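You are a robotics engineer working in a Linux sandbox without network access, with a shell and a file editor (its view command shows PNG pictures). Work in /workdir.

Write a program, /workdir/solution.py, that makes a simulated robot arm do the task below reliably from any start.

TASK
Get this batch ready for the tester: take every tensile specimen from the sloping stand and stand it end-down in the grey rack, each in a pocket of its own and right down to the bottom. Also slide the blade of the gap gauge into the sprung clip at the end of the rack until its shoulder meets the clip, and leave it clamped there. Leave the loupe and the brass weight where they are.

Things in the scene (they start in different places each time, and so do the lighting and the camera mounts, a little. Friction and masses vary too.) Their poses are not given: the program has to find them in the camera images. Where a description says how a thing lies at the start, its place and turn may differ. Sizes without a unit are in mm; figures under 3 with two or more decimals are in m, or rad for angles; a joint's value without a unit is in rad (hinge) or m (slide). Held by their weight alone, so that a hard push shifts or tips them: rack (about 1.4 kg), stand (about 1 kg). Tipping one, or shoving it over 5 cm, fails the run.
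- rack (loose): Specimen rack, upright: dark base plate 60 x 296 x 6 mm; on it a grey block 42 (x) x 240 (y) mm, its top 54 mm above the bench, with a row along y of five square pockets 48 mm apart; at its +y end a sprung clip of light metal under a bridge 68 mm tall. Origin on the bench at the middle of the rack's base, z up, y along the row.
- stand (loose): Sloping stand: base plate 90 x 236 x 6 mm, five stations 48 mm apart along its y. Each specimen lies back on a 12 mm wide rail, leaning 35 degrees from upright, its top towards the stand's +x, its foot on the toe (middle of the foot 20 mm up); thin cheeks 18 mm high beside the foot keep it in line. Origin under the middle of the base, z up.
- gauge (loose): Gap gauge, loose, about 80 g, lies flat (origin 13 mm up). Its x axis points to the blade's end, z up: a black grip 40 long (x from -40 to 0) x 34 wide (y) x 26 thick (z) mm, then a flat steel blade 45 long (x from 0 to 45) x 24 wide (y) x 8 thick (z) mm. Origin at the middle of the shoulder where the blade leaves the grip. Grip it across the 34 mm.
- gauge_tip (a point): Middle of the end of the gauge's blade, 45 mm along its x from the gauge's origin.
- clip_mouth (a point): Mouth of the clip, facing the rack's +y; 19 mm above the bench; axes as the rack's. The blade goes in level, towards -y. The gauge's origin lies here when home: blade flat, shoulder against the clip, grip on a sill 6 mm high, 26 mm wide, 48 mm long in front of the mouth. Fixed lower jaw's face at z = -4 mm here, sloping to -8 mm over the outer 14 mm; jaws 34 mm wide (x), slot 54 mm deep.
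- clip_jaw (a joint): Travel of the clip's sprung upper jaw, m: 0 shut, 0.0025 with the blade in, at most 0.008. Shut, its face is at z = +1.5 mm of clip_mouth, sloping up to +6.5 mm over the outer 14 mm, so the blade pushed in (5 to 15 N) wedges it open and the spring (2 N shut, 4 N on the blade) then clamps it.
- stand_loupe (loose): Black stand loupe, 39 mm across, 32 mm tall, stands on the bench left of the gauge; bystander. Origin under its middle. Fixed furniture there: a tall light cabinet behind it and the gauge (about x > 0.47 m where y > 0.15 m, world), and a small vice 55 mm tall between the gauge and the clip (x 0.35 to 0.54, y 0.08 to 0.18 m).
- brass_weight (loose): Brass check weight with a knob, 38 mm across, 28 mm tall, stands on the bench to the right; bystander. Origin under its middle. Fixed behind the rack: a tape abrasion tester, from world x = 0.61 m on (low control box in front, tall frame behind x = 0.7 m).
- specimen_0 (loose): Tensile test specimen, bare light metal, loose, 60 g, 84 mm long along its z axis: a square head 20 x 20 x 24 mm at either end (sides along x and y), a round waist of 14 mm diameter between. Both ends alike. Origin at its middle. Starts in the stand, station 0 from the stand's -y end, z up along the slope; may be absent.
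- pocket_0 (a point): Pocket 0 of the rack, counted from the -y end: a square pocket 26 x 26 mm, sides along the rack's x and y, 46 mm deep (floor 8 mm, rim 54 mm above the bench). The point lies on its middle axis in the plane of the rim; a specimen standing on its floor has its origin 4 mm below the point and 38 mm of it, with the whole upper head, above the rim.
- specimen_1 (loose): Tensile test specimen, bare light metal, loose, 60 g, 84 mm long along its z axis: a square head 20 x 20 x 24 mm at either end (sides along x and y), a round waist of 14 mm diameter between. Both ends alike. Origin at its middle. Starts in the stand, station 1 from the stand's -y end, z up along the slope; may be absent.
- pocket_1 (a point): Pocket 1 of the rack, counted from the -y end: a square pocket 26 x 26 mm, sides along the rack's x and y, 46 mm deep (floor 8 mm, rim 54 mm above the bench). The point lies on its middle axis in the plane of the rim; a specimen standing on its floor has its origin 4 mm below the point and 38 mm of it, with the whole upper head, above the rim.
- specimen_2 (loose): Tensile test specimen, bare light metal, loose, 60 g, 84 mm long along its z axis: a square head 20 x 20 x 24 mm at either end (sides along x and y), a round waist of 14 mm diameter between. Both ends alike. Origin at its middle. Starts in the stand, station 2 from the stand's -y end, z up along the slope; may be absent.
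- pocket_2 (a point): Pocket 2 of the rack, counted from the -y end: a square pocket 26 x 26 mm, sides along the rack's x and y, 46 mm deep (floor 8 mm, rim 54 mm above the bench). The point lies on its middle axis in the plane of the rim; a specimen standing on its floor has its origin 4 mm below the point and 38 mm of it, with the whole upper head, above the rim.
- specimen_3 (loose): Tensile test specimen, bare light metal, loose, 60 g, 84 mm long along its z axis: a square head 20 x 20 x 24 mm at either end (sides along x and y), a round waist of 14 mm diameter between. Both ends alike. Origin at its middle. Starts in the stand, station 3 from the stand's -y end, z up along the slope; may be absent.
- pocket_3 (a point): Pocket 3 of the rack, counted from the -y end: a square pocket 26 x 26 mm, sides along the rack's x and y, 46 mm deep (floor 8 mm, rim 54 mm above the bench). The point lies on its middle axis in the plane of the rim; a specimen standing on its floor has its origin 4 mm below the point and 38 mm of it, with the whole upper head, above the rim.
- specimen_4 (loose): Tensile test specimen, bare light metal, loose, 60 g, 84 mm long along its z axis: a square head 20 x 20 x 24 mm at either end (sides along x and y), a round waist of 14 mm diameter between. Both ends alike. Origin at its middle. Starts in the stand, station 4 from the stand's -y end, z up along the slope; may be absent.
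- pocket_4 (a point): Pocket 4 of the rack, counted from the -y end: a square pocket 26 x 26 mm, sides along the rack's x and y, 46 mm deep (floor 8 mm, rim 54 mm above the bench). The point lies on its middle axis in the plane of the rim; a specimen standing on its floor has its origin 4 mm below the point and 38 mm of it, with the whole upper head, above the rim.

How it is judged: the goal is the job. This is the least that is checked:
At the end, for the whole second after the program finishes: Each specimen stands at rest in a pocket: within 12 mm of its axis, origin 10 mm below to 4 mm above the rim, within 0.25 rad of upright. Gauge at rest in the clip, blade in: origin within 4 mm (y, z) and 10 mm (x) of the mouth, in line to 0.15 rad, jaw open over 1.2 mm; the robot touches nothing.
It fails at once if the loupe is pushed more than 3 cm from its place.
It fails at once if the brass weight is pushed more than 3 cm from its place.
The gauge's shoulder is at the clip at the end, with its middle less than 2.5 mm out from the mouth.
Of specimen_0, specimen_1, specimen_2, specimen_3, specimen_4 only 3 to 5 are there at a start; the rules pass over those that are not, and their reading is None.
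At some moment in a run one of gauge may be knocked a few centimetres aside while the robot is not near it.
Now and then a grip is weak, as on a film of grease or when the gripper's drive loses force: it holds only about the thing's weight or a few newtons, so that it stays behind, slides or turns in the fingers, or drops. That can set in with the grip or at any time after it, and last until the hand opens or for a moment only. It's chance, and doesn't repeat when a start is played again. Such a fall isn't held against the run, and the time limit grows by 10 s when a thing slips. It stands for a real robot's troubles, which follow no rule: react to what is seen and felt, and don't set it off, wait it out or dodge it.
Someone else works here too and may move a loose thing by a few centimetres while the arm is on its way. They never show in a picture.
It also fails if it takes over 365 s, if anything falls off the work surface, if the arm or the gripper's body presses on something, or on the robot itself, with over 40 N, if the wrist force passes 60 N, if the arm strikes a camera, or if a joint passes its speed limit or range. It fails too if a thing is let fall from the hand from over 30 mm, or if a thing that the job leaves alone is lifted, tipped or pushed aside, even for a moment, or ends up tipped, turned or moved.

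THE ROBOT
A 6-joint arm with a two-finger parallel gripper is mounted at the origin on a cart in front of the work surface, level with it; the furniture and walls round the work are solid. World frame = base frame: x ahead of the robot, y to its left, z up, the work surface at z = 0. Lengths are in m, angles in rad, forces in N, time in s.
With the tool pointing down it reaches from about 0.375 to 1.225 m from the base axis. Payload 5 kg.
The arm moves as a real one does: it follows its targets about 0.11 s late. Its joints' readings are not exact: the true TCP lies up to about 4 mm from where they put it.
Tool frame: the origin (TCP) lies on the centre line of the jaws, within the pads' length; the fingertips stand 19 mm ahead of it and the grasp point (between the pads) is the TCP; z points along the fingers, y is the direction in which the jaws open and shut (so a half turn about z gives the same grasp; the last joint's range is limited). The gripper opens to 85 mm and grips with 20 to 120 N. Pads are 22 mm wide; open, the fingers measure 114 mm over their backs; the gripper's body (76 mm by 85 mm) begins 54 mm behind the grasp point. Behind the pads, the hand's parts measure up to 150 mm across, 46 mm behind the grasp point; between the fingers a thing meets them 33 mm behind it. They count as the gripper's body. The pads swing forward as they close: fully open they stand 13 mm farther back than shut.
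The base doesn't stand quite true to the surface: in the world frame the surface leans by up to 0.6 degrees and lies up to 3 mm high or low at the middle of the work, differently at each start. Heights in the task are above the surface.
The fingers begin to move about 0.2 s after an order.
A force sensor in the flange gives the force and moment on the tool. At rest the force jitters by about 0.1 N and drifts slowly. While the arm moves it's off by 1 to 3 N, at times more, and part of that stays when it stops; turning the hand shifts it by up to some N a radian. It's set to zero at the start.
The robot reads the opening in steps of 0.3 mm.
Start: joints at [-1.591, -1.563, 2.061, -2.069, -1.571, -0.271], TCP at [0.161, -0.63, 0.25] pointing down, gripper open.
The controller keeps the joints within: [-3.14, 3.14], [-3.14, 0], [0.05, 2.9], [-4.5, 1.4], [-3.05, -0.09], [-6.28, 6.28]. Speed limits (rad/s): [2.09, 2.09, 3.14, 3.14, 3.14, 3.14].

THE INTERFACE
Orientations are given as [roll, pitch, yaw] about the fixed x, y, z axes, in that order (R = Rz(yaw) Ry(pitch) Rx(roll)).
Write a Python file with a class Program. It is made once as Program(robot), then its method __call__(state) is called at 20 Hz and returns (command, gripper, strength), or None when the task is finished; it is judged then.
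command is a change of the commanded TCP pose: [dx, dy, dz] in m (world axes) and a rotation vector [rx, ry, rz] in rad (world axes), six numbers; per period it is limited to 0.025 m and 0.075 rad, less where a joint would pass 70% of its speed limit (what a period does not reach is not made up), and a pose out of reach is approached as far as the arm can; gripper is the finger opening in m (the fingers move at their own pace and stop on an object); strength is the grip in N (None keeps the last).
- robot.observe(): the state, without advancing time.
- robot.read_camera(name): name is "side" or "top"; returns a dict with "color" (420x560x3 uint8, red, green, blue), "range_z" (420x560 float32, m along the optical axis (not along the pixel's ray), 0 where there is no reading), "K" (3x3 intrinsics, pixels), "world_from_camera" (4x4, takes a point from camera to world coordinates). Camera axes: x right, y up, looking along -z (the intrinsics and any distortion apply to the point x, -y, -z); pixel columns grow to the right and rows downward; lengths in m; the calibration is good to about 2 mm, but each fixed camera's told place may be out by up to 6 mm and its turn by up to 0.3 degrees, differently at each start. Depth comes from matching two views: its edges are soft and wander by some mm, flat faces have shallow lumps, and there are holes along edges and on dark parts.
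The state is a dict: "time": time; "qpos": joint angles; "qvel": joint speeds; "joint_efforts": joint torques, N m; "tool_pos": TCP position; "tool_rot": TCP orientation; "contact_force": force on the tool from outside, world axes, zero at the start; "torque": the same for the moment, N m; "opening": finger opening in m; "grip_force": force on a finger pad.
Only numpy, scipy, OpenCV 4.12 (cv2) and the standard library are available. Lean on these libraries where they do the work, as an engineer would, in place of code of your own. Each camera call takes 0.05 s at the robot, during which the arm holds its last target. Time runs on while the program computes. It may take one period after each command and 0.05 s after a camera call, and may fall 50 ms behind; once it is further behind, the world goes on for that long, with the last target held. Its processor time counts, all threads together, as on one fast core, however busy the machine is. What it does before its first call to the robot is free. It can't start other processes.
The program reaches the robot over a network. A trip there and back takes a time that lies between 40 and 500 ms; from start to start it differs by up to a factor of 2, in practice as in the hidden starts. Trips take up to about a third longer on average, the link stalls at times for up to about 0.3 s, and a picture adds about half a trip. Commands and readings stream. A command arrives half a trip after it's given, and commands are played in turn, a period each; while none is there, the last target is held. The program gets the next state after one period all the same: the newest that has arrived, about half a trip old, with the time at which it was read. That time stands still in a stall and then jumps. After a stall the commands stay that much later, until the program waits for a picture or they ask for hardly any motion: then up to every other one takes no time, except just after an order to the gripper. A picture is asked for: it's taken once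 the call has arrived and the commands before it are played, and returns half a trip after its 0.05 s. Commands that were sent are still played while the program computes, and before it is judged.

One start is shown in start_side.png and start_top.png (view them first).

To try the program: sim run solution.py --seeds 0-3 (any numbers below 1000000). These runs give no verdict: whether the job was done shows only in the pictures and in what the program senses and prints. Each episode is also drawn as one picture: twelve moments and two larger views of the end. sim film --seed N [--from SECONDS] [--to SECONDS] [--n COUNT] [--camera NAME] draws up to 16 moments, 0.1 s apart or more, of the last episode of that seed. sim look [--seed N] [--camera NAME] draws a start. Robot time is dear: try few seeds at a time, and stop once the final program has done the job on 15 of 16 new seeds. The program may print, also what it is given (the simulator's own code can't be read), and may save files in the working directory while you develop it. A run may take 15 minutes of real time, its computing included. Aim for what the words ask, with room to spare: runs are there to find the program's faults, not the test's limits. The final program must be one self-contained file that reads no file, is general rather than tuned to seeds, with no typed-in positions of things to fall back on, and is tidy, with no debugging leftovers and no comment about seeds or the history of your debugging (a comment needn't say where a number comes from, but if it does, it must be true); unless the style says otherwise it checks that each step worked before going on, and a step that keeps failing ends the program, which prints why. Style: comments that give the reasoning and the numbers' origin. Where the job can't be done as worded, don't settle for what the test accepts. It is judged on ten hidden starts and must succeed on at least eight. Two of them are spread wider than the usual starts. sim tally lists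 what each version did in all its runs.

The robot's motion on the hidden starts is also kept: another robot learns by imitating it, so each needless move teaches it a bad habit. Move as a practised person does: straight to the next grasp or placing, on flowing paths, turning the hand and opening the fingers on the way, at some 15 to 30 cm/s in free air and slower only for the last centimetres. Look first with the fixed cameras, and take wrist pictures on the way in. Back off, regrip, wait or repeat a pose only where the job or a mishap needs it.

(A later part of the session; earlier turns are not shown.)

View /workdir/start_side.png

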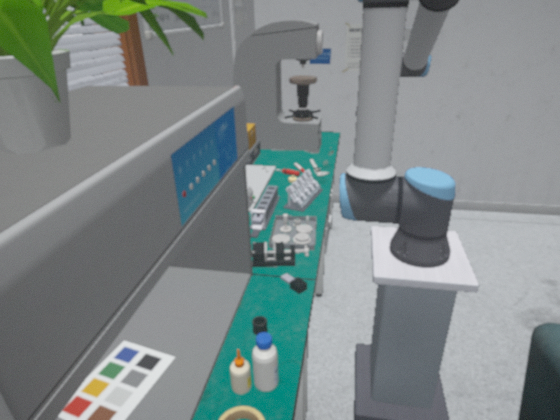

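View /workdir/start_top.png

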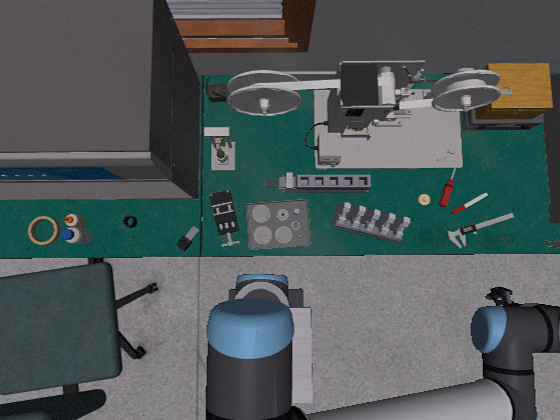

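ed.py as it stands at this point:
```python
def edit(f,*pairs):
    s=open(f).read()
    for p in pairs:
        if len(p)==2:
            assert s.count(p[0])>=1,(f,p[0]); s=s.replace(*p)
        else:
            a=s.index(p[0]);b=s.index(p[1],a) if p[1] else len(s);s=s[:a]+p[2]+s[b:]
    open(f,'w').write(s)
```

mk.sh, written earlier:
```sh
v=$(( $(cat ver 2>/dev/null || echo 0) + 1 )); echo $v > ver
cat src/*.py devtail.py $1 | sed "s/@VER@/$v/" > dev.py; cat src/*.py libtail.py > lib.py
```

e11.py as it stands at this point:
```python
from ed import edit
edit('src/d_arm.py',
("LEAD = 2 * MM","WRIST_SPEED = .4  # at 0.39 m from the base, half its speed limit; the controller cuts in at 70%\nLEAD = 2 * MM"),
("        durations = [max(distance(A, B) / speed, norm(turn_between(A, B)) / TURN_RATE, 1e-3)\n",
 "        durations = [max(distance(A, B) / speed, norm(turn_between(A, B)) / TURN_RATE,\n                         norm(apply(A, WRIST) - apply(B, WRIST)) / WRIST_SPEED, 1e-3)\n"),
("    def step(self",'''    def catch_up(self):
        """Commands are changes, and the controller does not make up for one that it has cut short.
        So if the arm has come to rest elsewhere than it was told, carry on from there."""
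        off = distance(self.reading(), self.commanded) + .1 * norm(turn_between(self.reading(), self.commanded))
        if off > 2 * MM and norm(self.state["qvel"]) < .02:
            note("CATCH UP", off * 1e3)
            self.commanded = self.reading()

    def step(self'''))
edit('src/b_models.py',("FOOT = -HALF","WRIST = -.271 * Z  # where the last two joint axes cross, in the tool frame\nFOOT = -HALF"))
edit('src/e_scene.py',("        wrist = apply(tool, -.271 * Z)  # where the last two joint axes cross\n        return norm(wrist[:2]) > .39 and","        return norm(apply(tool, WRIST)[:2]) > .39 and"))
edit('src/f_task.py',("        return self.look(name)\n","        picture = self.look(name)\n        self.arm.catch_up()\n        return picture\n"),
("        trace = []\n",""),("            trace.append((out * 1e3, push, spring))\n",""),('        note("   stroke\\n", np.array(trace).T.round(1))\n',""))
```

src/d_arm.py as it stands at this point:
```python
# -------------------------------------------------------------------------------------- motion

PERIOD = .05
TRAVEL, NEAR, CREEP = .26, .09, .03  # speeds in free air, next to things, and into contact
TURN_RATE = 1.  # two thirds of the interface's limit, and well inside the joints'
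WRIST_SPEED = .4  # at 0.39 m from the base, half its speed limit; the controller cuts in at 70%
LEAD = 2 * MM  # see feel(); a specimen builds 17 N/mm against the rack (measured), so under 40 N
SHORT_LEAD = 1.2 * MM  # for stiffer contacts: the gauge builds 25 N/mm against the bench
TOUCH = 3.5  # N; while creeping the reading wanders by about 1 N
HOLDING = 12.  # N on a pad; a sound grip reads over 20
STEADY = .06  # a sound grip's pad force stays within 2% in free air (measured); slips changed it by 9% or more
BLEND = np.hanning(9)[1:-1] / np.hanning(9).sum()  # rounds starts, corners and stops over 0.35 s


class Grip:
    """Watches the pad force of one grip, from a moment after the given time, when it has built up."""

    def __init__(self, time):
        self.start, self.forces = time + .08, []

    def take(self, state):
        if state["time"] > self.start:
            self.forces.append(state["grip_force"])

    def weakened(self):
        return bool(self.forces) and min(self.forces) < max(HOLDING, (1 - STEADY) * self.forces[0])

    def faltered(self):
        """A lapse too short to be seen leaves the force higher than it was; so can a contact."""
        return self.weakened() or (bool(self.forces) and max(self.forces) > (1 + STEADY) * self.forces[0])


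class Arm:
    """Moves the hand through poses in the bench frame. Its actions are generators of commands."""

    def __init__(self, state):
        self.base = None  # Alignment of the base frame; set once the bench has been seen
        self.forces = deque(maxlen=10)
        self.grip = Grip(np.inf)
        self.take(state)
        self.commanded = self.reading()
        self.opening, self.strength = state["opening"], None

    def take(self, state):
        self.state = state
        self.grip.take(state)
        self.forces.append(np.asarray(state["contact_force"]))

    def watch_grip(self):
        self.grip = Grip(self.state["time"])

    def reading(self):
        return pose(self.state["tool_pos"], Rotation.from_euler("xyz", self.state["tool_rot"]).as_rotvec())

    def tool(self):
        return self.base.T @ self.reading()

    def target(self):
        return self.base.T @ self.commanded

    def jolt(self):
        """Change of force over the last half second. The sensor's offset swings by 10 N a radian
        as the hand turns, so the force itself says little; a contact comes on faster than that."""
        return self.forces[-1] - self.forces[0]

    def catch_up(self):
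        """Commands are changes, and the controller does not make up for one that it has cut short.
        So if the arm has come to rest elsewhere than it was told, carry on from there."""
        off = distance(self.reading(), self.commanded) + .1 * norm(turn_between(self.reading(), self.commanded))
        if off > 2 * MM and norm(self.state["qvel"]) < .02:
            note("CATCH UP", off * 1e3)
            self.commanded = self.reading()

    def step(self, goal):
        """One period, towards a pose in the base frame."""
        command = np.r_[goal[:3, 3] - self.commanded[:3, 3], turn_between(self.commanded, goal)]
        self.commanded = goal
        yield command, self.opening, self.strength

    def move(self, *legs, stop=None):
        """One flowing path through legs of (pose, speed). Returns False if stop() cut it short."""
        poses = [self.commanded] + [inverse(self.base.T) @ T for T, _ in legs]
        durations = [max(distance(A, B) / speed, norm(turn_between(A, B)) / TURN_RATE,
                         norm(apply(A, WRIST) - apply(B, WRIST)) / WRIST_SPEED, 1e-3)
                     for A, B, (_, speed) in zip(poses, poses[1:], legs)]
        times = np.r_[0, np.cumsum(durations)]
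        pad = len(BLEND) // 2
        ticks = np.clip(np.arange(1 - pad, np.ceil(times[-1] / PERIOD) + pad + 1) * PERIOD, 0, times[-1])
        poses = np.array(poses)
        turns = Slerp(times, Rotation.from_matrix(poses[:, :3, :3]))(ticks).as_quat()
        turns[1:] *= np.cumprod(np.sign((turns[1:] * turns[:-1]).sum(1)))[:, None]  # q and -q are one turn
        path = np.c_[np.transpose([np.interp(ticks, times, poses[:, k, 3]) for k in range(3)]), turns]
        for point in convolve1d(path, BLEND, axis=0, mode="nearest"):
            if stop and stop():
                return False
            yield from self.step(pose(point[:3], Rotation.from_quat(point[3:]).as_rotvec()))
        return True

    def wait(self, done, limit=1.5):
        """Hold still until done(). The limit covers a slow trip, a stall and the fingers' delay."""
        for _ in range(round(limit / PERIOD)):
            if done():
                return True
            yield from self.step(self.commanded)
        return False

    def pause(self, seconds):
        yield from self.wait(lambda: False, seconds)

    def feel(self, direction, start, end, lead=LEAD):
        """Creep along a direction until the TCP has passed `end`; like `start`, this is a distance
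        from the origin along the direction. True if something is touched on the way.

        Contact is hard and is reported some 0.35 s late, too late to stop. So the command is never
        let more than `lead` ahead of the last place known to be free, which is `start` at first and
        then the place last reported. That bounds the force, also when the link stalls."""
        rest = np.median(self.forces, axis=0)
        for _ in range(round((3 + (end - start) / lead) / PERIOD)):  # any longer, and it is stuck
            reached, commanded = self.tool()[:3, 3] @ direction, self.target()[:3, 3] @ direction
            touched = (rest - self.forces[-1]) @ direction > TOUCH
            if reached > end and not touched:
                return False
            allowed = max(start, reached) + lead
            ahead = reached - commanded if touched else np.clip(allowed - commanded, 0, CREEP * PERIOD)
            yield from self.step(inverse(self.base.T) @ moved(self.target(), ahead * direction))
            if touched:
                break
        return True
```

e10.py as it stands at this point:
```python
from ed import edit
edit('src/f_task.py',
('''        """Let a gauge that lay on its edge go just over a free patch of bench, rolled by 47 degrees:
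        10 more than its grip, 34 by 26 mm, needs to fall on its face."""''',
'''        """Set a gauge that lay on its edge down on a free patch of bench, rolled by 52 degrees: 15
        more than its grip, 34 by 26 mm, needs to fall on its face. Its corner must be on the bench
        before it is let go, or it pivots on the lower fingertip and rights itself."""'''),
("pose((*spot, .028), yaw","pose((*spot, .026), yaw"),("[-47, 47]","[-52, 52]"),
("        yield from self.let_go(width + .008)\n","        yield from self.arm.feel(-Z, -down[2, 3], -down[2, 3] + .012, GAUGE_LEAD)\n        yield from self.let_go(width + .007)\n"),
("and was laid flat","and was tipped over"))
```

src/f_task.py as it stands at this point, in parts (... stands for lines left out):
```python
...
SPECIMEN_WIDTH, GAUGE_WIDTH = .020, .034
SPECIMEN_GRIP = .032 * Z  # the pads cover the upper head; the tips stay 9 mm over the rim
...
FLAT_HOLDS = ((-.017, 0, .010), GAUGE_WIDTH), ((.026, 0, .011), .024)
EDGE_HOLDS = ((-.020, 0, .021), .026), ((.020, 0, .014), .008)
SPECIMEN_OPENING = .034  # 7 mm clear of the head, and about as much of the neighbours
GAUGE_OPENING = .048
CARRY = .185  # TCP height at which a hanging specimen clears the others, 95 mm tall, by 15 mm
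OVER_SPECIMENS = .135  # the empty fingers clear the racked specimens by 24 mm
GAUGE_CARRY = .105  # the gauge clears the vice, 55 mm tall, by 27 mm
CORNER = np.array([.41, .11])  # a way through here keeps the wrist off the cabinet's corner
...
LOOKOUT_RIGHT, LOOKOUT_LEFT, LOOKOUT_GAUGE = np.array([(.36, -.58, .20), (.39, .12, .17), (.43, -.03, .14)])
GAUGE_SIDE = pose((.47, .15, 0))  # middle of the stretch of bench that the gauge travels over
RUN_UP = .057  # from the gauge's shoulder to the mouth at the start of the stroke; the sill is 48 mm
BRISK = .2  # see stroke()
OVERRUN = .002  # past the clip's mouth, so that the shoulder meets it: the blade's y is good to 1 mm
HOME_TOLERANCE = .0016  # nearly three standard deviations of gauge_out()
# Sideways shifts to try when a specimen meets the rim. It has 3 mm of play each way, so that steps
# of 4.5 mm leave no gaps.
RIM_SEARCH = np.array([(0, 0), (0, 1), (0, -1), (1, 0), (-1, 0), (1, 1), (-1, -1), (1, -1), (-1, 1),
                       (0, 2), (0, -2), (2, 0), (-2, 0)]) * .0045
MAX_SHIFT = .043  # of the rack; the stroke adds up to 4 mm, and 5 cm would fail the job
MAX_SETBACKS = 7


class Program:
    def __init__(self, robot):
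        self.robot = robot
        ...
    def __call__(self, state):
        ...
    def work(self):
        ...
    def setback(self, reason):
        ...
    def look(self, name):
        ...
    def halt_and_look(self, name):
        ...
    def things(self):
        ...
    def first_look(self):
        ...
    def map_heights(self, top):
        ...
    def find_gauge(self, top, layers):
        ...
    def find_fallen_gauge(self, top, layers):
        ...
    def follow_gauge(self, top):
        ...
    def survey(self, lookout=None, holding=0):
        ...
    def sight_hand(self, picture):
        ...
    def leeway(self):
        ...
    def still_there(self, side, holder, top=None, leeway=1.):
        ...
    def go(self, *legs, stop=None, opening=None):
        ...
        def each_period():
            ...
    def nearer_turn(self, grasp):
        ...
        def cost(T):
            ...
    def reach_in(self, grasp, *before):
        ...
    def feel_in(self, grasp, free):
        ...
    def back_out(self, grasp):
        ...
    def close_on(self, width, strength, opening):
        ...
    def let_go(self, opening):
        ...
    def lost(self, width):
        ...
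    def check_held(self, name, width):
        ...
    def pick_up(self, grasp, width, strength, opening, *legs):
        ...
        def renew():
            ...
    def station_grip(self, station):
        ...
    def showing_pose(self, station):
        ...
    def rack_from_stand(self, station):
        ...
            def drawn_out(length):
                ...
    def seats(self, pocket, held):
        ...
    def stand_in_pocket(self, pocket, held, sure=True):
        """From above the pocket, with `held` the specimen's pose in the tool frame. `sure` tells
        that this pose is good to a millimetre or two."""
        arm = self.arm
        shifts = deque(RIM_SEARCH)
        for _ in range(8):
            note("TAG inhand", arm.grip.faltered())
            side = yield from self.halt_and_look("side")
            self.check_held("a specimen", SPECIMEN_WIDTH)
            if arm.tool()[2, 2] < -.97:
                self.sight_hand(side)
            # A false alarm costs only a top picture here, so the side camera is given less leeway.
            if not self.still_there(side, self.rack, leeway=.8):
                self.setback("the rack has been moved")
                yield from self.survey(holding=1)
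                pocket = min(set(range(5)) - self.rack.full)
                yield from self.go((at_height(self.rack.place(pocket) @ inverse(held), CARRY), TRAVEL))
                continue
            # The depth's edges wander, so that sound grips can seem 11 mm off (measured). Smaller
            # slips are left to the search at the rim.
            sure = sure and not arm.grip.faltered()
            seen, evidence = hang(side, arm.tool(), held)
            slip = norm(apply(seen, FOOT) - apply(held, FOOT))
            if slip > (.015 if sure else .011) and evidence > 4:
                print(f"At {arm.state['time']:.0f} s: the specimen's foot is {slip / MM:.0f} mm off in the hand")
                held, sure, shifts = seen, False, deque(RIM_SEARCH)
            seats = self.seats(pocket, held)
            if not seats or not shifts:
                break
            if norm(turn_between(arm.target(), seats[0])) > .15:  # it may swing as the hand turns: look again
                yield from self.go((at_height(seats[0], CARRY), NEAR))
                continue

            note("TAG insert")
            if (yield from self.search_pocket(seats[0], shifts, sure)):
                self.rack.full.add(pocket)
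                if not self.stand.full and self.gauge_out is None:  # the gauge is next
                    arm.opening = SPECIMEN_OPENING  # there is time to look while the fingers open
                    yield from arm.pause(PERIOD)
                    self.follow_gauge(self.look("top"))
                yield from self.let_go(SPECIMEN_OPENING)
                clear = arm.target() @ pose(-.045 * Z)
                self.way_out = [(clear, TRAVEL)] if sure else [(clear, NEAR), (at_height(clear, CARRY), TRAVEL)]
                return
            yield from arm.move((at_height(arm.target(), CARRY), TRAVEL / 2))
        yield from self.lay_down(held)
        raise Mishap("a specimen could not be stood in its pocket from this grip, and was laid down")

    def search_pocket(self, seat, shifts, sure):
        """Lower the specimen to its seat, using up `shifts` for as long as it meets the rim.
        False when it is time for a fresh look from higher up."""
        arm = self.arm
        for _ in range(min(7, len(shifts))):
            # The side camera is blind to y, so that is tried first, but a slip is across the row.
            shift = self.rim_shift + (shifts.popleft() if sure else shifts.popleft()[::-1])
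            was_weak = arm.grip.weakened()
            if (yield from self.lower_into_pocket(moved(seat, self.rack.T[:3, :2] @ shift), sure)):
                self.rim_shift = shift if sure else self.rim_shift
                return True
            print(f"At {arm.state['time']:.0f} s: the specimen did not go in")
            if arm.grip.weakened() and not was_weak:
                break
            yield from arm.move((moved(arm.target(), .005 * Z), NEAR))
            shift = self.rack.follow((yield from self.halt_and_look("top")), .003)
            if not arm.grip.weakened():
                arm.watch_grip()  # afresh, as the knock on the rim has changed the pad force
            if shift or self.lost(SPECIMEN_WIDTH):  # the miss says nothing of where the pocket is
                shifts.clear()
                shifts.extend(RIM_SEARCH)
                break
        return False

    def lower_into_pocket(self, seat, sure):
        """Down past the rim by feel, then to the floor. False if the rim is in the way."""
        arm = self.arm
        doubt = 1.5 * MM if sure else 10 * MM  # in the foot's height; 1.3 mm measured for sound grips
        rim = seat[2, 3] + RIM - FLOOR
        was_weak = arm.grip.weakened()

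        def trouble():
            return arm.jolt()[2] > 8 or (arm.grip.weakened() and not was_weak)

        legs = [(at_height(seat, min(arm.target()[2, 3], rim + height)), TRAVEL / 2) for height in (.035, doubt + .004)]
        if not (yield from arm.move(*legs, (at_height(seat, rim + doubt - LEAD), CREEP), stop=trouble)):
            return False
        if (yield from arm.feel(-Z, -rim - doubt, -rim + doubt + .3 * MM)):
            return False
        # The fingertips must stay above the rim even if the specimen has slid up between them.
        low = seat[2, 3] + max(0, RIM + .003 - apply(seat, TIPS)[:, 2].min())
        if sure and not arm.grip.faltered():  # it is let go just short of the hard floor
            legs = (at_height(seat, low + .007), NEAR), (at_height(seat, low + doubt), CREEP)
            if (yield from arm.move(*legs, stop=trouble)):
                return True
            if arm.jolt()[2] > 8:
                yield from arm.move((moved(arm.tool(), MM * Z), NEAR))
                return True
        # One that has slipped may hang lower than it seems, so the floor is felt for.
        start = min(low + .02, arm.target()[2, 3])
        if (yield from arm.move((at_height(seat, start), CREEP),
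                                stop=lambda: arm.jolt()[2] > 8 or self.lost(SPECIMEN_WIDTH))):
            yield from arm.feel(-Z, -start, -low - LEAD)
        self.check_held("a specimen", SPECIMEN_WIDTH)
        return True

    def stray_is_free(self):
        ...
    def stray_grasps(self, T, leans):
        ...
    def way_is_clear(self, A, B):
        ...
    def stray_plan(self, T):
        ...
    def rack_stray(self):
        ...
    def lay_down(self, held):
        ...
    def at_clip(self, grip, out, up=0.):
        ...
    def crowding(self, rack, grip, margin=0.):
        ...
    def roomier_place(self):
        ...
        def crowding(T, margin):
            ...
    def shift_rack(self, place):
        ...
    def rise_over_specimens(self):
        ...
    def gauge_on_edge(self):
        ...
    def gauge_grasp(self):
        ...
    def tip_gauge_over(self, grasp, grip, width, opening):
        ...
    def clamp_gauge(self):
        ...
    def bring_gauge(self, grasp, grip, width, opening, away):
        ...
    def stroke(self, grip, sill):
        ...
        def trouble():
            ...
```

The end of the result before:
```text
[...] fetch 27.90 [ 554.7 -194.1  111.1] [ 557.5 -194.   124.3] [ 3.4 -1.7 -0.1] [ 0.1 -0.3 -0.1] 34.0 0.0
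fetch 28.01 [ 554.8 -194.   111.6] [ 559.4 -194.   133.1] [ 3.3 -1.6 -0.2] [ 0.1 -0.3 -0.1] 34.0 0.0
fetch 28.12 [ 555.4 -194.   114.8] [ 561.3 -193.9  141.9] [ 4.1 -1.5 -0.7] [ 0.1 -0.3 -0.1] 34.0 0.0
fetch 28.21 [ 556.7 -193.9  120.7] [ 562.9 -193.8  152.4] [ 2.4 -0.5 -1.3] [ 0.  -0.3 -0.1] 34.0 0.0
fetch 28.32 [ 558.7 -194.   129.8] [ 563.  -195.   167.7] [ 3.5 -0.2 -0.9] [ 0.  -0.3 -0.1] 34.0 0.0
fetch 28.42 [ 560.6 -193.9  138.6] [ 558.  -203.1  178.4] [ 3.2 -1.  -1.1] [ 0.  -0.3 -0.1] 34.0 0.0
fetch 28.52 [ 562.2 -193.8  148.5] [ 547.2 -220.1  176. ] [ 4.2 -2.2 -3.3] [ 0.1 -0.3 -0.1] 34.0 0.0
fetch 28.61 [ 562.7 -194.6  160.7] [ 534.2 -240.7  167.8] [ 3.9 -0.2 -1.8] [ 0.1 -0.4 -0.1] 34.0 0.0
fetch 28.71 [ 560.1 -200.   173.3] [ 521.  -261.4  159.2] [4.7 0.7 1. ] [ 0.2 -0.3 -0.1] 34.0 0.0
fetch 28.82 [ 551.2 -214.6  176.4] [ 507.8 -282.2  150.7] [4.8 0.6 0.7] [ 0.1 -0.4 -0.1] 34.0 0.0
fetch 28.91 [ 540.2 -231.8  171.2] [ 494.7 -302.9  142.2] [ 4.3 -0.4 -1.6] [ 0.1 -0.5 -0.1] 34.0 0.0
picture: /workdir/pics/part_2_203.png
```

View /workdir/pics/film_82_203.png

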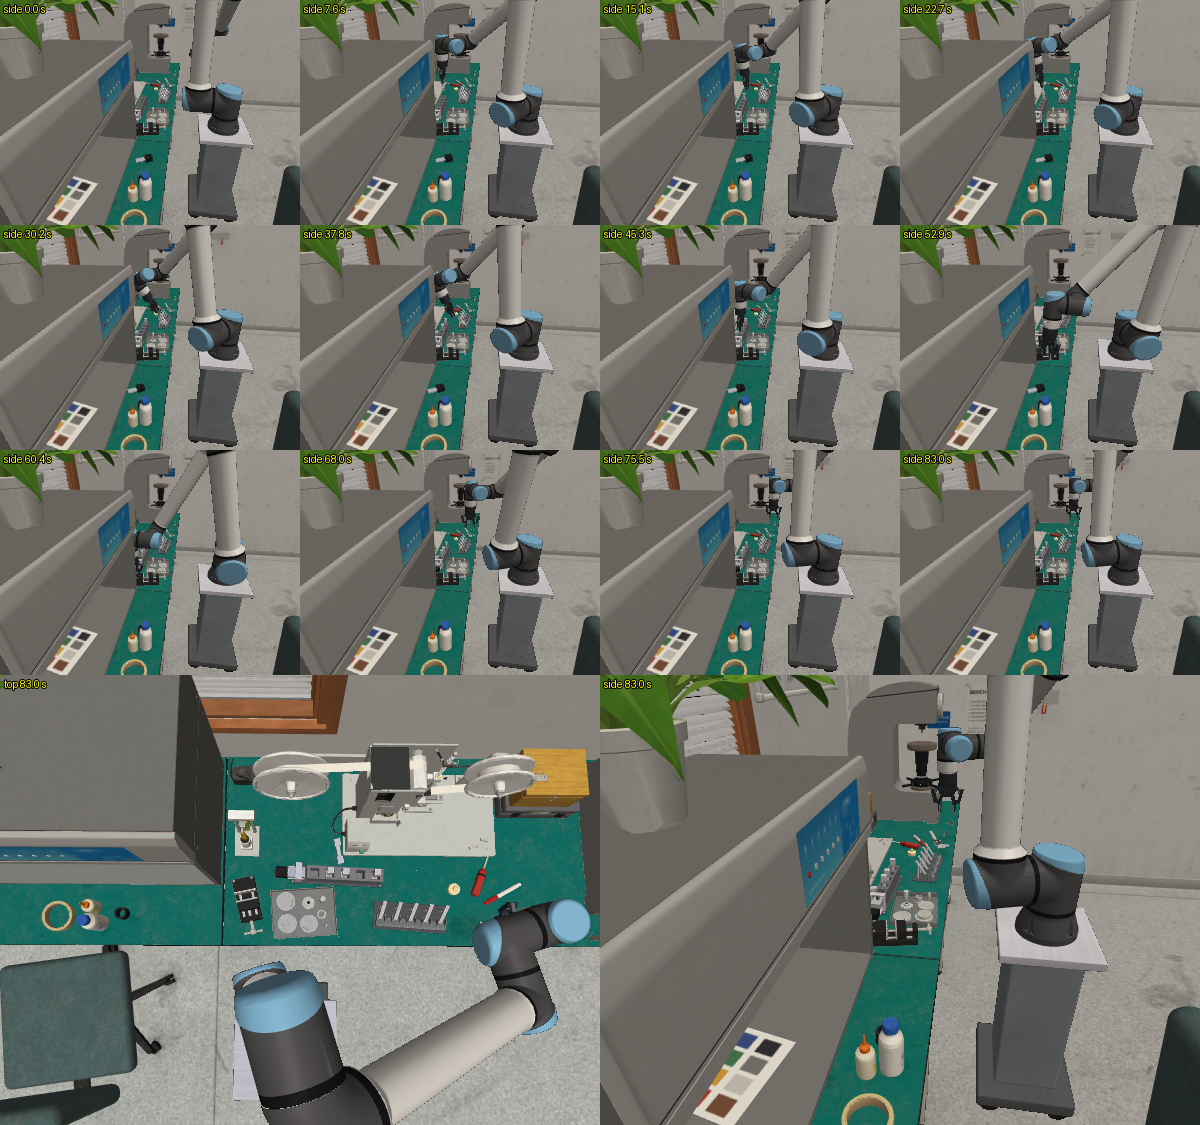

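```bash
cd /workdir && export OMP_NUM_THREADS=1 && cat > t20.py <<'E'
from lib import *
import glob,pickle,itertools
def ld(f):
    L=[];h=open(f,'rb')
    try:
        while 1: a,b=pickle.load(h);L+=a
    except Exception: return L
n=0
for f in sorted(glob.glob('logs/*_*.pkl')):
    L=ld(f)
    for tag,g in itertools.groupby(L,key=lambda r:r[0]):
        g=list(g)
        if tag!='insert': continue
        n+=1
        gf=np.array([r[1]['grip_force'] for r in g]);
        if 3<gf[0]<22.5 and len(g)>20:
            print(f,'t',g[0][1]['time'],len(g))
            k=max(1,len(g)//36)
            print('  z ',' '.join('%4.0f'%(r[1]['tool_pos'][2]*1e3) for r in g[::k]))
            print('  fz',' '.join('%4.1f'%(r[1]['contact_force'][2]) for r in g[::k]))
            print('  pf',' '.join('%4.1f'%(r[1]['grip_force']) for r in g[::k]))
print(n)
E
python3 t20.py | cut -c1-230
```

```text
logs/r0436_9.pkl t 8.0833 146
  z   187  188  187  173  150  137  135  134  133  132  131  130  129  128  127  126  125  124  123  122  118  112  106  101   97   95   95   93   93   91   91   90   89   88   87   86   85
  fz -2.1 -0.9  0.3  0.8 -0.7 -1.2 -0.3  0.4 -0.4 -0.0 -0.3  0.2 -0.0  0.2 -0.5 -0.5 -0.3 -0.4 -0.3  0.3  0.2 -0.5 -0.1 -0.9 -0.1 -0.2  0.2  0.3  0.2 -0.4 -0.4 -0.4 -0.0 -0.1 -0.4  0.1 -0.1
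  pf 11.1 10.9 10.9 10.9 10.9 10.9 10.9 10.9 10.9 10.9 10.9 10.9 10.9 10.9 10.9 10.9 10.9 10.9 10.9 10.9 10.9 10.9 10.9 10.9 10.9 10.9 10.9 10.9 10.9 10.9 10.9 10.9 10.9 10.9 10.9 10.9 10.9
logs/r0961_26.pkl t 21.5417 106
  z   187  187  187  187  184  175  164  154  147  142  141  140  140  139  138  138  137  136  136  135  135  135  134  133  133  133  132  131  131  130  129  129  128  128  127  127  126  126  125  125  124  123  123  122  122 
  fz -0.9 -0.8 -0.6 -0.2  0.4  0.3  0.2 -2.7 -0.7 -1.1 -0.4 -0.6 -0.2 -0.6 -0.4 -0.4 -0.6 -0.7 -0.7 -0.6 -0.1 -0.6 -0.7 -0.7 -0.6 -1.2 -0.8 -0.6 -0.3  1.2  1.7  2.0  1.9  2.0  2.0  1.5  1.7  1.4  1.6  1.6  1.4  1.6  2.0  1.5  2.0 
  pf 16.6 16.6 16.6 16.6 16.6 16.6 16.6 16.6 16.6 16.6 16.6 16.6 16.6 16.6 16.6 16.6 16.6 16.6 16.6 16.6 16.6 16.6 16.6 16.6 16.6 16.6 16.6 16.6 16.6 17.0 17.3 17.7 18.0 18.3 18.7 19.0 19.3 17.2 17.0 17.0 16.9 17.0 17.0 17.0 17.0 
logs/r9745_9.pkl t 15.5667 56
  z   183  184  184  184  184  184  183  183  182  178  174  169  162  157  150  145  139  135  132  130  128  127  127  126  126  126  126  126  125  125  124  124  124  124  124  123  123  122  120  117  114  110  105  100   97 
  fz  0.1  0.4 -0.1 -0.3 -0.1 -0.1 -0.1 -0.2  0.5  1.4  1.0 -0.5 -0.2 -0.1 -0.6  0.5 -0.1  0.0 -0.6 -0.6  0.1 -0.1 -0.6 -0.3  0.3  0.1 -0.2  0.4 -0.2 -0.3 -0.3  0.0 -0.1 -0.0  0.0  0.3  0.6  0.7  1.1  0.4  0.2  0.1 -0.9  0.1  0.0 
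  pf 21.5 21.5 21.5 21.5 21.5 21.5 21.5 21.5 21.5 21.5 21.5 21.5 21.5 21.5 21.5 21.5 21.5 21.5 21.5 21.5 21.5 21.5 21.5 21.5 21.5 21.5 21.5 21.5 21.5 21.5 21.5 21.5 21.5 21.5 21.5 21.5 21.5 21.5 21.5 21.5 21.5 21.5 21.5 21.5 21.5 
148
```

```bash
cd /workdir && export OMP_NUM_THREADS=1 && cat > e19.py <<'E'
from ed import edit
edit('src/d_arm.py',
("def feel(self, direction, start, end, lead=LEAD):","def feel(self, direction, start, end, lead=LEAD, pad_change=np.inf):"),
("""        from the origin along the direction. True if something is touched on the way.
""","""        from the origin along the direction. True if something is touched on the way, as told by the
        wrist's force or by a change in the pads'.
"""),
("""        rest = np.median(self.forces, axis=0)
        for _ in range(round((3""","""        rest, pad = np.median(self.forces, axis=0), self.state["grip_force"]
        for _ in range(round((3"""),
("""@ direction > TOUCH
""","""@ direction > TOUCH or abs(self.state["grip_force"] - pad) > pad_change
"""))
edit('src/f_task.py',
("""            if arm.grip.weakened() and not was_weak:
                break
            yield from arm.move((moved(arm.target(), .005 * Z), NEAR))
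""","        return False\n\n    def lower_into_pocket",
"""            if arm.grip.weakened() and not was_weak:
                shifts.appendleft(step)  # cut short by a slip, so this try says nothing
                break
            if arm.tool()[2, 3] < seat[2, 3] + RIM - FLOOR - .01:  # it has been pushed far up between the fingers
                break
            yield from arm.move((moved(arm.target(), .005 * Z), NEAR))
            shift = self.rack.follow((yield from self.halt_and_look("top")), .003)
            if not arm.grip.weakened():
                arm.watch_grip()  # afresh, as the knock on the rim has changed the pad force
            if shift or self.lost(SPECIMEN_WIDTH):  # the miss says nothing of where the pocket is
                shifts.clear()
                shifts.extend(RIM_SEARCH)
                break
"""),
("""            shift = self.rim_shift + (shifts.popleft() if sure else shifts.popleft()[::-1])
""","""            step = shifts.popleft()
            shift = self.rim_shift + (step if sure else step[::-1])
"""),
("""        if (yield from arm.feel(-Z, -rim - doubt, -rim + doubt + .3 * MM)):
""","""        # A weak grip gives way at 2 N, too little for the wrist to be sure of. But the pad force,
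        # steady to 0.2 N on the way down, then changes by 0.6 N for each millimetre slid (measured).
        if (yield from arm.feel(-Z, -rim - doubt, -rim + doubt + .3 * MM, pad_change=.5 if was_weak else np.inf)):
"""),
("""                yield from arm.move((moved(arm.tool(), MM * Z), NEAR))
                return True
""","""                yield from arm.move((moved(arm.tool(), MM * Z), NEAR))
                return arm.target()[2, 3] < low + SEATED
"""),
("""        self.check_held("a specimen", SPECIMEN_WIDTH)
        return True
""","""        self.check_held("a specimen", SPECIMEN_WIDTH)
        return arm.tool()[2, 3] < low + SEATED
"""),
("MAX_SHIFT = ","""# A stop this far short of the seat is the rim, not the floor: the rim is 46 mm up, and a specimen
# can be pushed 23 mm up between the fingers.
SEATED = .018
MAX_SHIFT = """))
E
python3 e19.py && sh mk.sh && cat > t21.py <<'E'
from lib import *
import lib
lib.note=lambda *a:None
L,P=load('0961_26')
p=pic(P[0]);r=[r for r in P[1:] if r[1]=='top'][0];p.T=r[3];g=Program(None)
g.rack.T,g.stand.T,g.gauge,g.stand.full=r[6]['rack'],r[6]['stand'],r[6]['gauge'],r[6]['sf']
print([ (q[0],q[1],round(q[4]['time'])) for q in P][-8:])
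F=Heights(p,g.things())
q=[q for q in P if q[0]=='survey'][0];top=pic(q)
T=pose((.6237,-.1608,.010),np.radians(10.5)*Z)@pose(turn=np.pi/2*Y)
H=Heights(top,[(SPECIMEN,T)],F);H0=Heights(top,[(SPECIMEN,T)],type('a',(),dict(map=0*F.map)))
np.set_printoptions(linewidth=250)
for M in H,H0:
  print((M.map[120:88:-1,172:146:-1]*1e3).astype(int))
u,v=top.project(T[:3,3])[0].astype(int)
cv2.imwrite('top.png',cv2.resize(top.color[v-40:v+40,u-50:u+50,::-1],None,fx=9,fy=9,interpolation=cv2.INTER_CUBIC))
E
python3 t21.py
```

View /workdir/top.png

```text
[('ingauge', 'top', 59), ('survey', 'top', 65), ('survey', 'top', 69), ('survey', 'top', 71), ('survey', 'top', 73), ('survey', 'top', 75), ('survey', 'top', 77), ('survey', 'top', 79)]
[[ 0  0  0  0  0  0  0  0  0  0  0  0  0 45 51 82 89 90 92 93 93 95 93 93 93 93]
 [ 0  0  0  0  0  0  0  0  0  0  0  0  0  0 50 65 89 91 92 95 95 95 94 93 93 93]
 [ 0  0  0  0  0  0  0  0  0  0  0  0  0  0  0 62 90 92 94 95 95 95 93 93 93 93]
 [ 0  0  0  0  0  0  0  0  0  0  0  0  0  0  0 14 90 92 93 94 94 94 93 93 93 93]
 [ 0  0  0  0  0  0  0  0  0  0  0  0  0  0  0 10 87 92 93 93 93 93 93 93 93 92]
 [ 0  0  0  0  0  0  0  0  0  0  0  0  0  0  0  9 87 94 94 94 93 92 92 93 93 92]
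 [ 0  0  0  0  0  0  0  0  0  0  0  0  0  0  0  9 80 90 93 93 93 92 92 93 93 93]
 [ 0  0  0  0  0  0  0  0  0  0  0  0  0  0  0  9 78 89 92 91 91 92 92 94 94 94]
 [ 0  0  0  0  0  0  0  0  0  0  0  0  0  0  0  9 74 87 91 91 91 92 93 94 94 93]
 [ 0  0  0  0  0  0  0  0  0  0  0  0  0  0  0  9 74 86 89 91 91 91 93 93 94 93]
 [ 0  0  0  0  0  0  0  0  0  0  0  0  0  0  0 12 74 84 86 88 88 88 89 90 90 90]
 [ 0  0  0  0  0  0  0  0  0  0  0  0  0  0  0 14 50 77 84 85 83 83 88 88 87 87]
 [ 0  0  0  0  0  0  0  0  0  0  0  0  0  0  0 14 50 76 80 80 81 81 81 80 80 82]
 [ 0  0  0  0  0  0  0  0  0  0  0  0  0  0  0 25 31 65 74 77 77 77 71 71 78 78]
 [ 0  0  0  0  0  0  0  0  0  0  0  0  0  0  0 26 30 44 57 67 67 67 67 55 45 42]
 [ 0  0  0  0  0  0  0  0  0  0  0  0  0  0  8 24 24 29 29 33 33 36 43 34 30 24]
 [ 0  0  0  0  0  0  0  0  0  0  0  0  0  0  0 10 21 22 23 23 28 32 34 26 22 22]
 [ 0  0  0  0  0  0  0  0  0  0  0  0  0  0  0  0 20 21 21 22 22 22 24 21 20 11]
 [ 0  0  0  0  0  0  0  0  0  0  0  0  0  0  0  0  0  9  9  9  9  9  9  9  9  9]
 [ 0  0  0  0  0  0  0  0  0  0  0  0  0  0  0  0  0  0  0  0  0  0  0  0  0  0]
 [ 0  0  0  0  0  0  0  0  0  0  0  0  0  0  0  0  0  0  0  0  0  0  0  0  0  0]
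 [ 0  0  0  0  0  0  0  0  0  0  0  0  0  0  0  0  0  0  0  0  0  0  0  0  0  0]
 [ 0  0  0  0  0  0  0  0  0  0  0  0  0  0  0  0  0  0  0  0  0  0  0  0  0  0]
 [ 0  0  0  0  0  0  0  0  0  0  0  0  0  0  0  0  0  0  0  0  0  0  0  0  0  0]
 [10  0  0  0  0  0  0  0  0  0  0  0  0  0  0  0  0  0  0  0  0  0  0  0  0  0]
 [14 15 12  7  0  0 12 14  0  0  0  0  0  0  0  0  0 18 13  0  0  0  0  0  0  7]
 [28 15 12  7  0  0 12  0  0  0  0  0  0  0  0  0  0 18 13  0  0 19 16 12 11  7]
 [32 41 38 38 41 43 44  0  0  0  0  0  0  0  0  0  0 42 36 28 19 19 16 12 12 26]
 [44 41 38  0  0  0 49 49  0  0  0  0  0  0 62 62 51 42 42 46 45 37 34 32 32 26]
 [50 53 57  0  0  0 49 60 52 52 55 53 53 66 62 62 62 64 52 52 50 49 49 49 49 44]
 [53 57 57 74 75 75 74 60 58 57 55 55 55 66 83 81 77 64 62 52 52 52 53 53 48 47]
 [55 57 77 88 75 75 76 70 58 57 55 51 51 78 88 88 80 77 61 52 52 52 52 52 47 46]]
[[ 0  0  0  0  0  0  0  0  0  0  0  0  0 42 51 65 89 90 92 93 93 95 93 92 92 92]
 [ 0  0  0  0  0  0  0  0  0  0  0  0  0  0 50 65 89 91 92 95 95 95 94 93 93 93]
 [ 0  0  0  0  0  0  0  0  0  0  0  0  0  0  0 56 89 91 94 95 95 95 93 93 93 93]
 [ 0  0  0  0  0  0  0  0  0  0  0  0  0  0  0 14 89 92 93 93 94 94 93 93 93 92]
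 [ 0  0  0  0  0  0  0  0  0  0  0  0  0  0  0  9 86 89 93 93 93 93 93 93 93 92]
 [ 0  0  0  0  0  0  0  0  0  0  0  0  0  0  0  8 84 89 93 94 93 92 92 93 93 92]
 [ 0  0  0  0  0  0  0  0  0  0  0  0  0  0  0  0 80 90 93 93 93 92 92 93 93 93]
 [ 0  0  0  0  0  0  0  0  0  0  0  0  0  0  0  0 78 88 92 91 91 92 92 94 94 94]
 [ 0  0  0  0  0  0  0  0  0  0  0  0  0  0  0  0 74 87 91 91 91 92 93 94 94 93]
 [ 0  0  0  0  0  0  0  0  0  0  0  0  0  0  0  0 74 86 89 89 89 90 93 93 94 93]
 [ 0  0  0  0  0  0  0  0  0  0  0  0  0  0  0 12 74 84 86 88 88 88 89 89 89 88]
 [ 0  0  0  0  0  0  0  0  0  0  0  0  0  0  0 14 50 77 84 85 83 83 88 88 87 87]
 [ 0  0  0  0  0  0  0  0  0  0  0  0  0  0  0 14 50 76 80 80 81 81 81 80 80 82]
 [ 0  0  0  0  0  0  0  0  0  0  0  0  0  0  0 25 31 65 74 74 77 77 71 71 78 78]
 [ 0  0  0  0  0  0  0  0  0  0  0  0  0  0  0 26 30 44 57 67 67 67 67 55 45 42]
 [ 0  0  0  0  0  0  0  0  0  0  0  0  0  0  0 24 24 29 29 33 33 36 36 34 30 24]
 [ 0  0  0  0  0  0  0  0  0  0  0  0  0  0  0  0  0 22 22 22 28 32 34 23 21 21]
 [ 0  0  0  0  0  0  0  0  0  0  0  0  0  0  0  0  0 20 20 20 21 21 20 20 20 10]
 [ 0  0  0  0  0  0  0  0  0  0  0  0  0  0  0  0  0  0  0  0  0  0  0  0  0  0]
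 [ 0  0  0  0  0  0  0  0  0  0  0  0  0  0  0  0  0  0  0  0  0  0  0  0  0  0]
 [ 0  0  0  0  0  0  0  0  0  0  0  0  0  0  0  0  0  0  0  0  0  0  0  0  0  0]
 [ 0  0  0  0  0  0  0  0  0  0  0  0  0  0  0  0  0  0  0  0  0  0  0  0  0  0]
 [ 0  0  0  0  0  0  0  0  0  0  0  0  0  0  0  0  0  0  0  0  0  0  0  0  0  0]
 [ 0  0  0  0  0  0  0  0  0  0  0  0  0  0  0  0  0  0  0  0  0  0  0  0  0  0]
 [10  0  0  0  0  0  0  0  0  0  0  0  0  0  0  0  0  0  0  0  0  0  0  0  0  0]
 [14 15 12  7  0  0 12 14  0  0  0  0  0  0  0  0  0 18 13  0  0  0  0  0  0  7]
 [28 15 12  7  0  0 12  0  0  0  0  0  0  0  0  0  0 18 13  0  0 19 16 12 11  7]
 [32 41 38 38 41 43 44  0  0  0  0  0  0  0  0  0  0 42 36 28 19 19 16 12 12 26]
 [44 41 38  0  0  0 49 49  0  0  0  0  0  0 62 62 51 42 42 46 45 37 34 32 32 26]
 [50 53 57  0  0  0 49 60 52 52 55 53 53 66 62 62 62 64 52 52 50 49 49 49 49 44]
 [53 57 57 74 75 75 74 60 58 57 55 55 55 66 83 81 77 64 62 52 52 52 53 53 48 47]
 [55 57 77 88 75 75 76 70 58 57 55 51 51 78 88 88 80 77 61 52 52 52 52 52 47 46]]
[ WARN:0@0.403] global loadsave.cpp:1063 imwrite_ Unsupported depth image for selected encoder is fallbacked to CV_8U.
```

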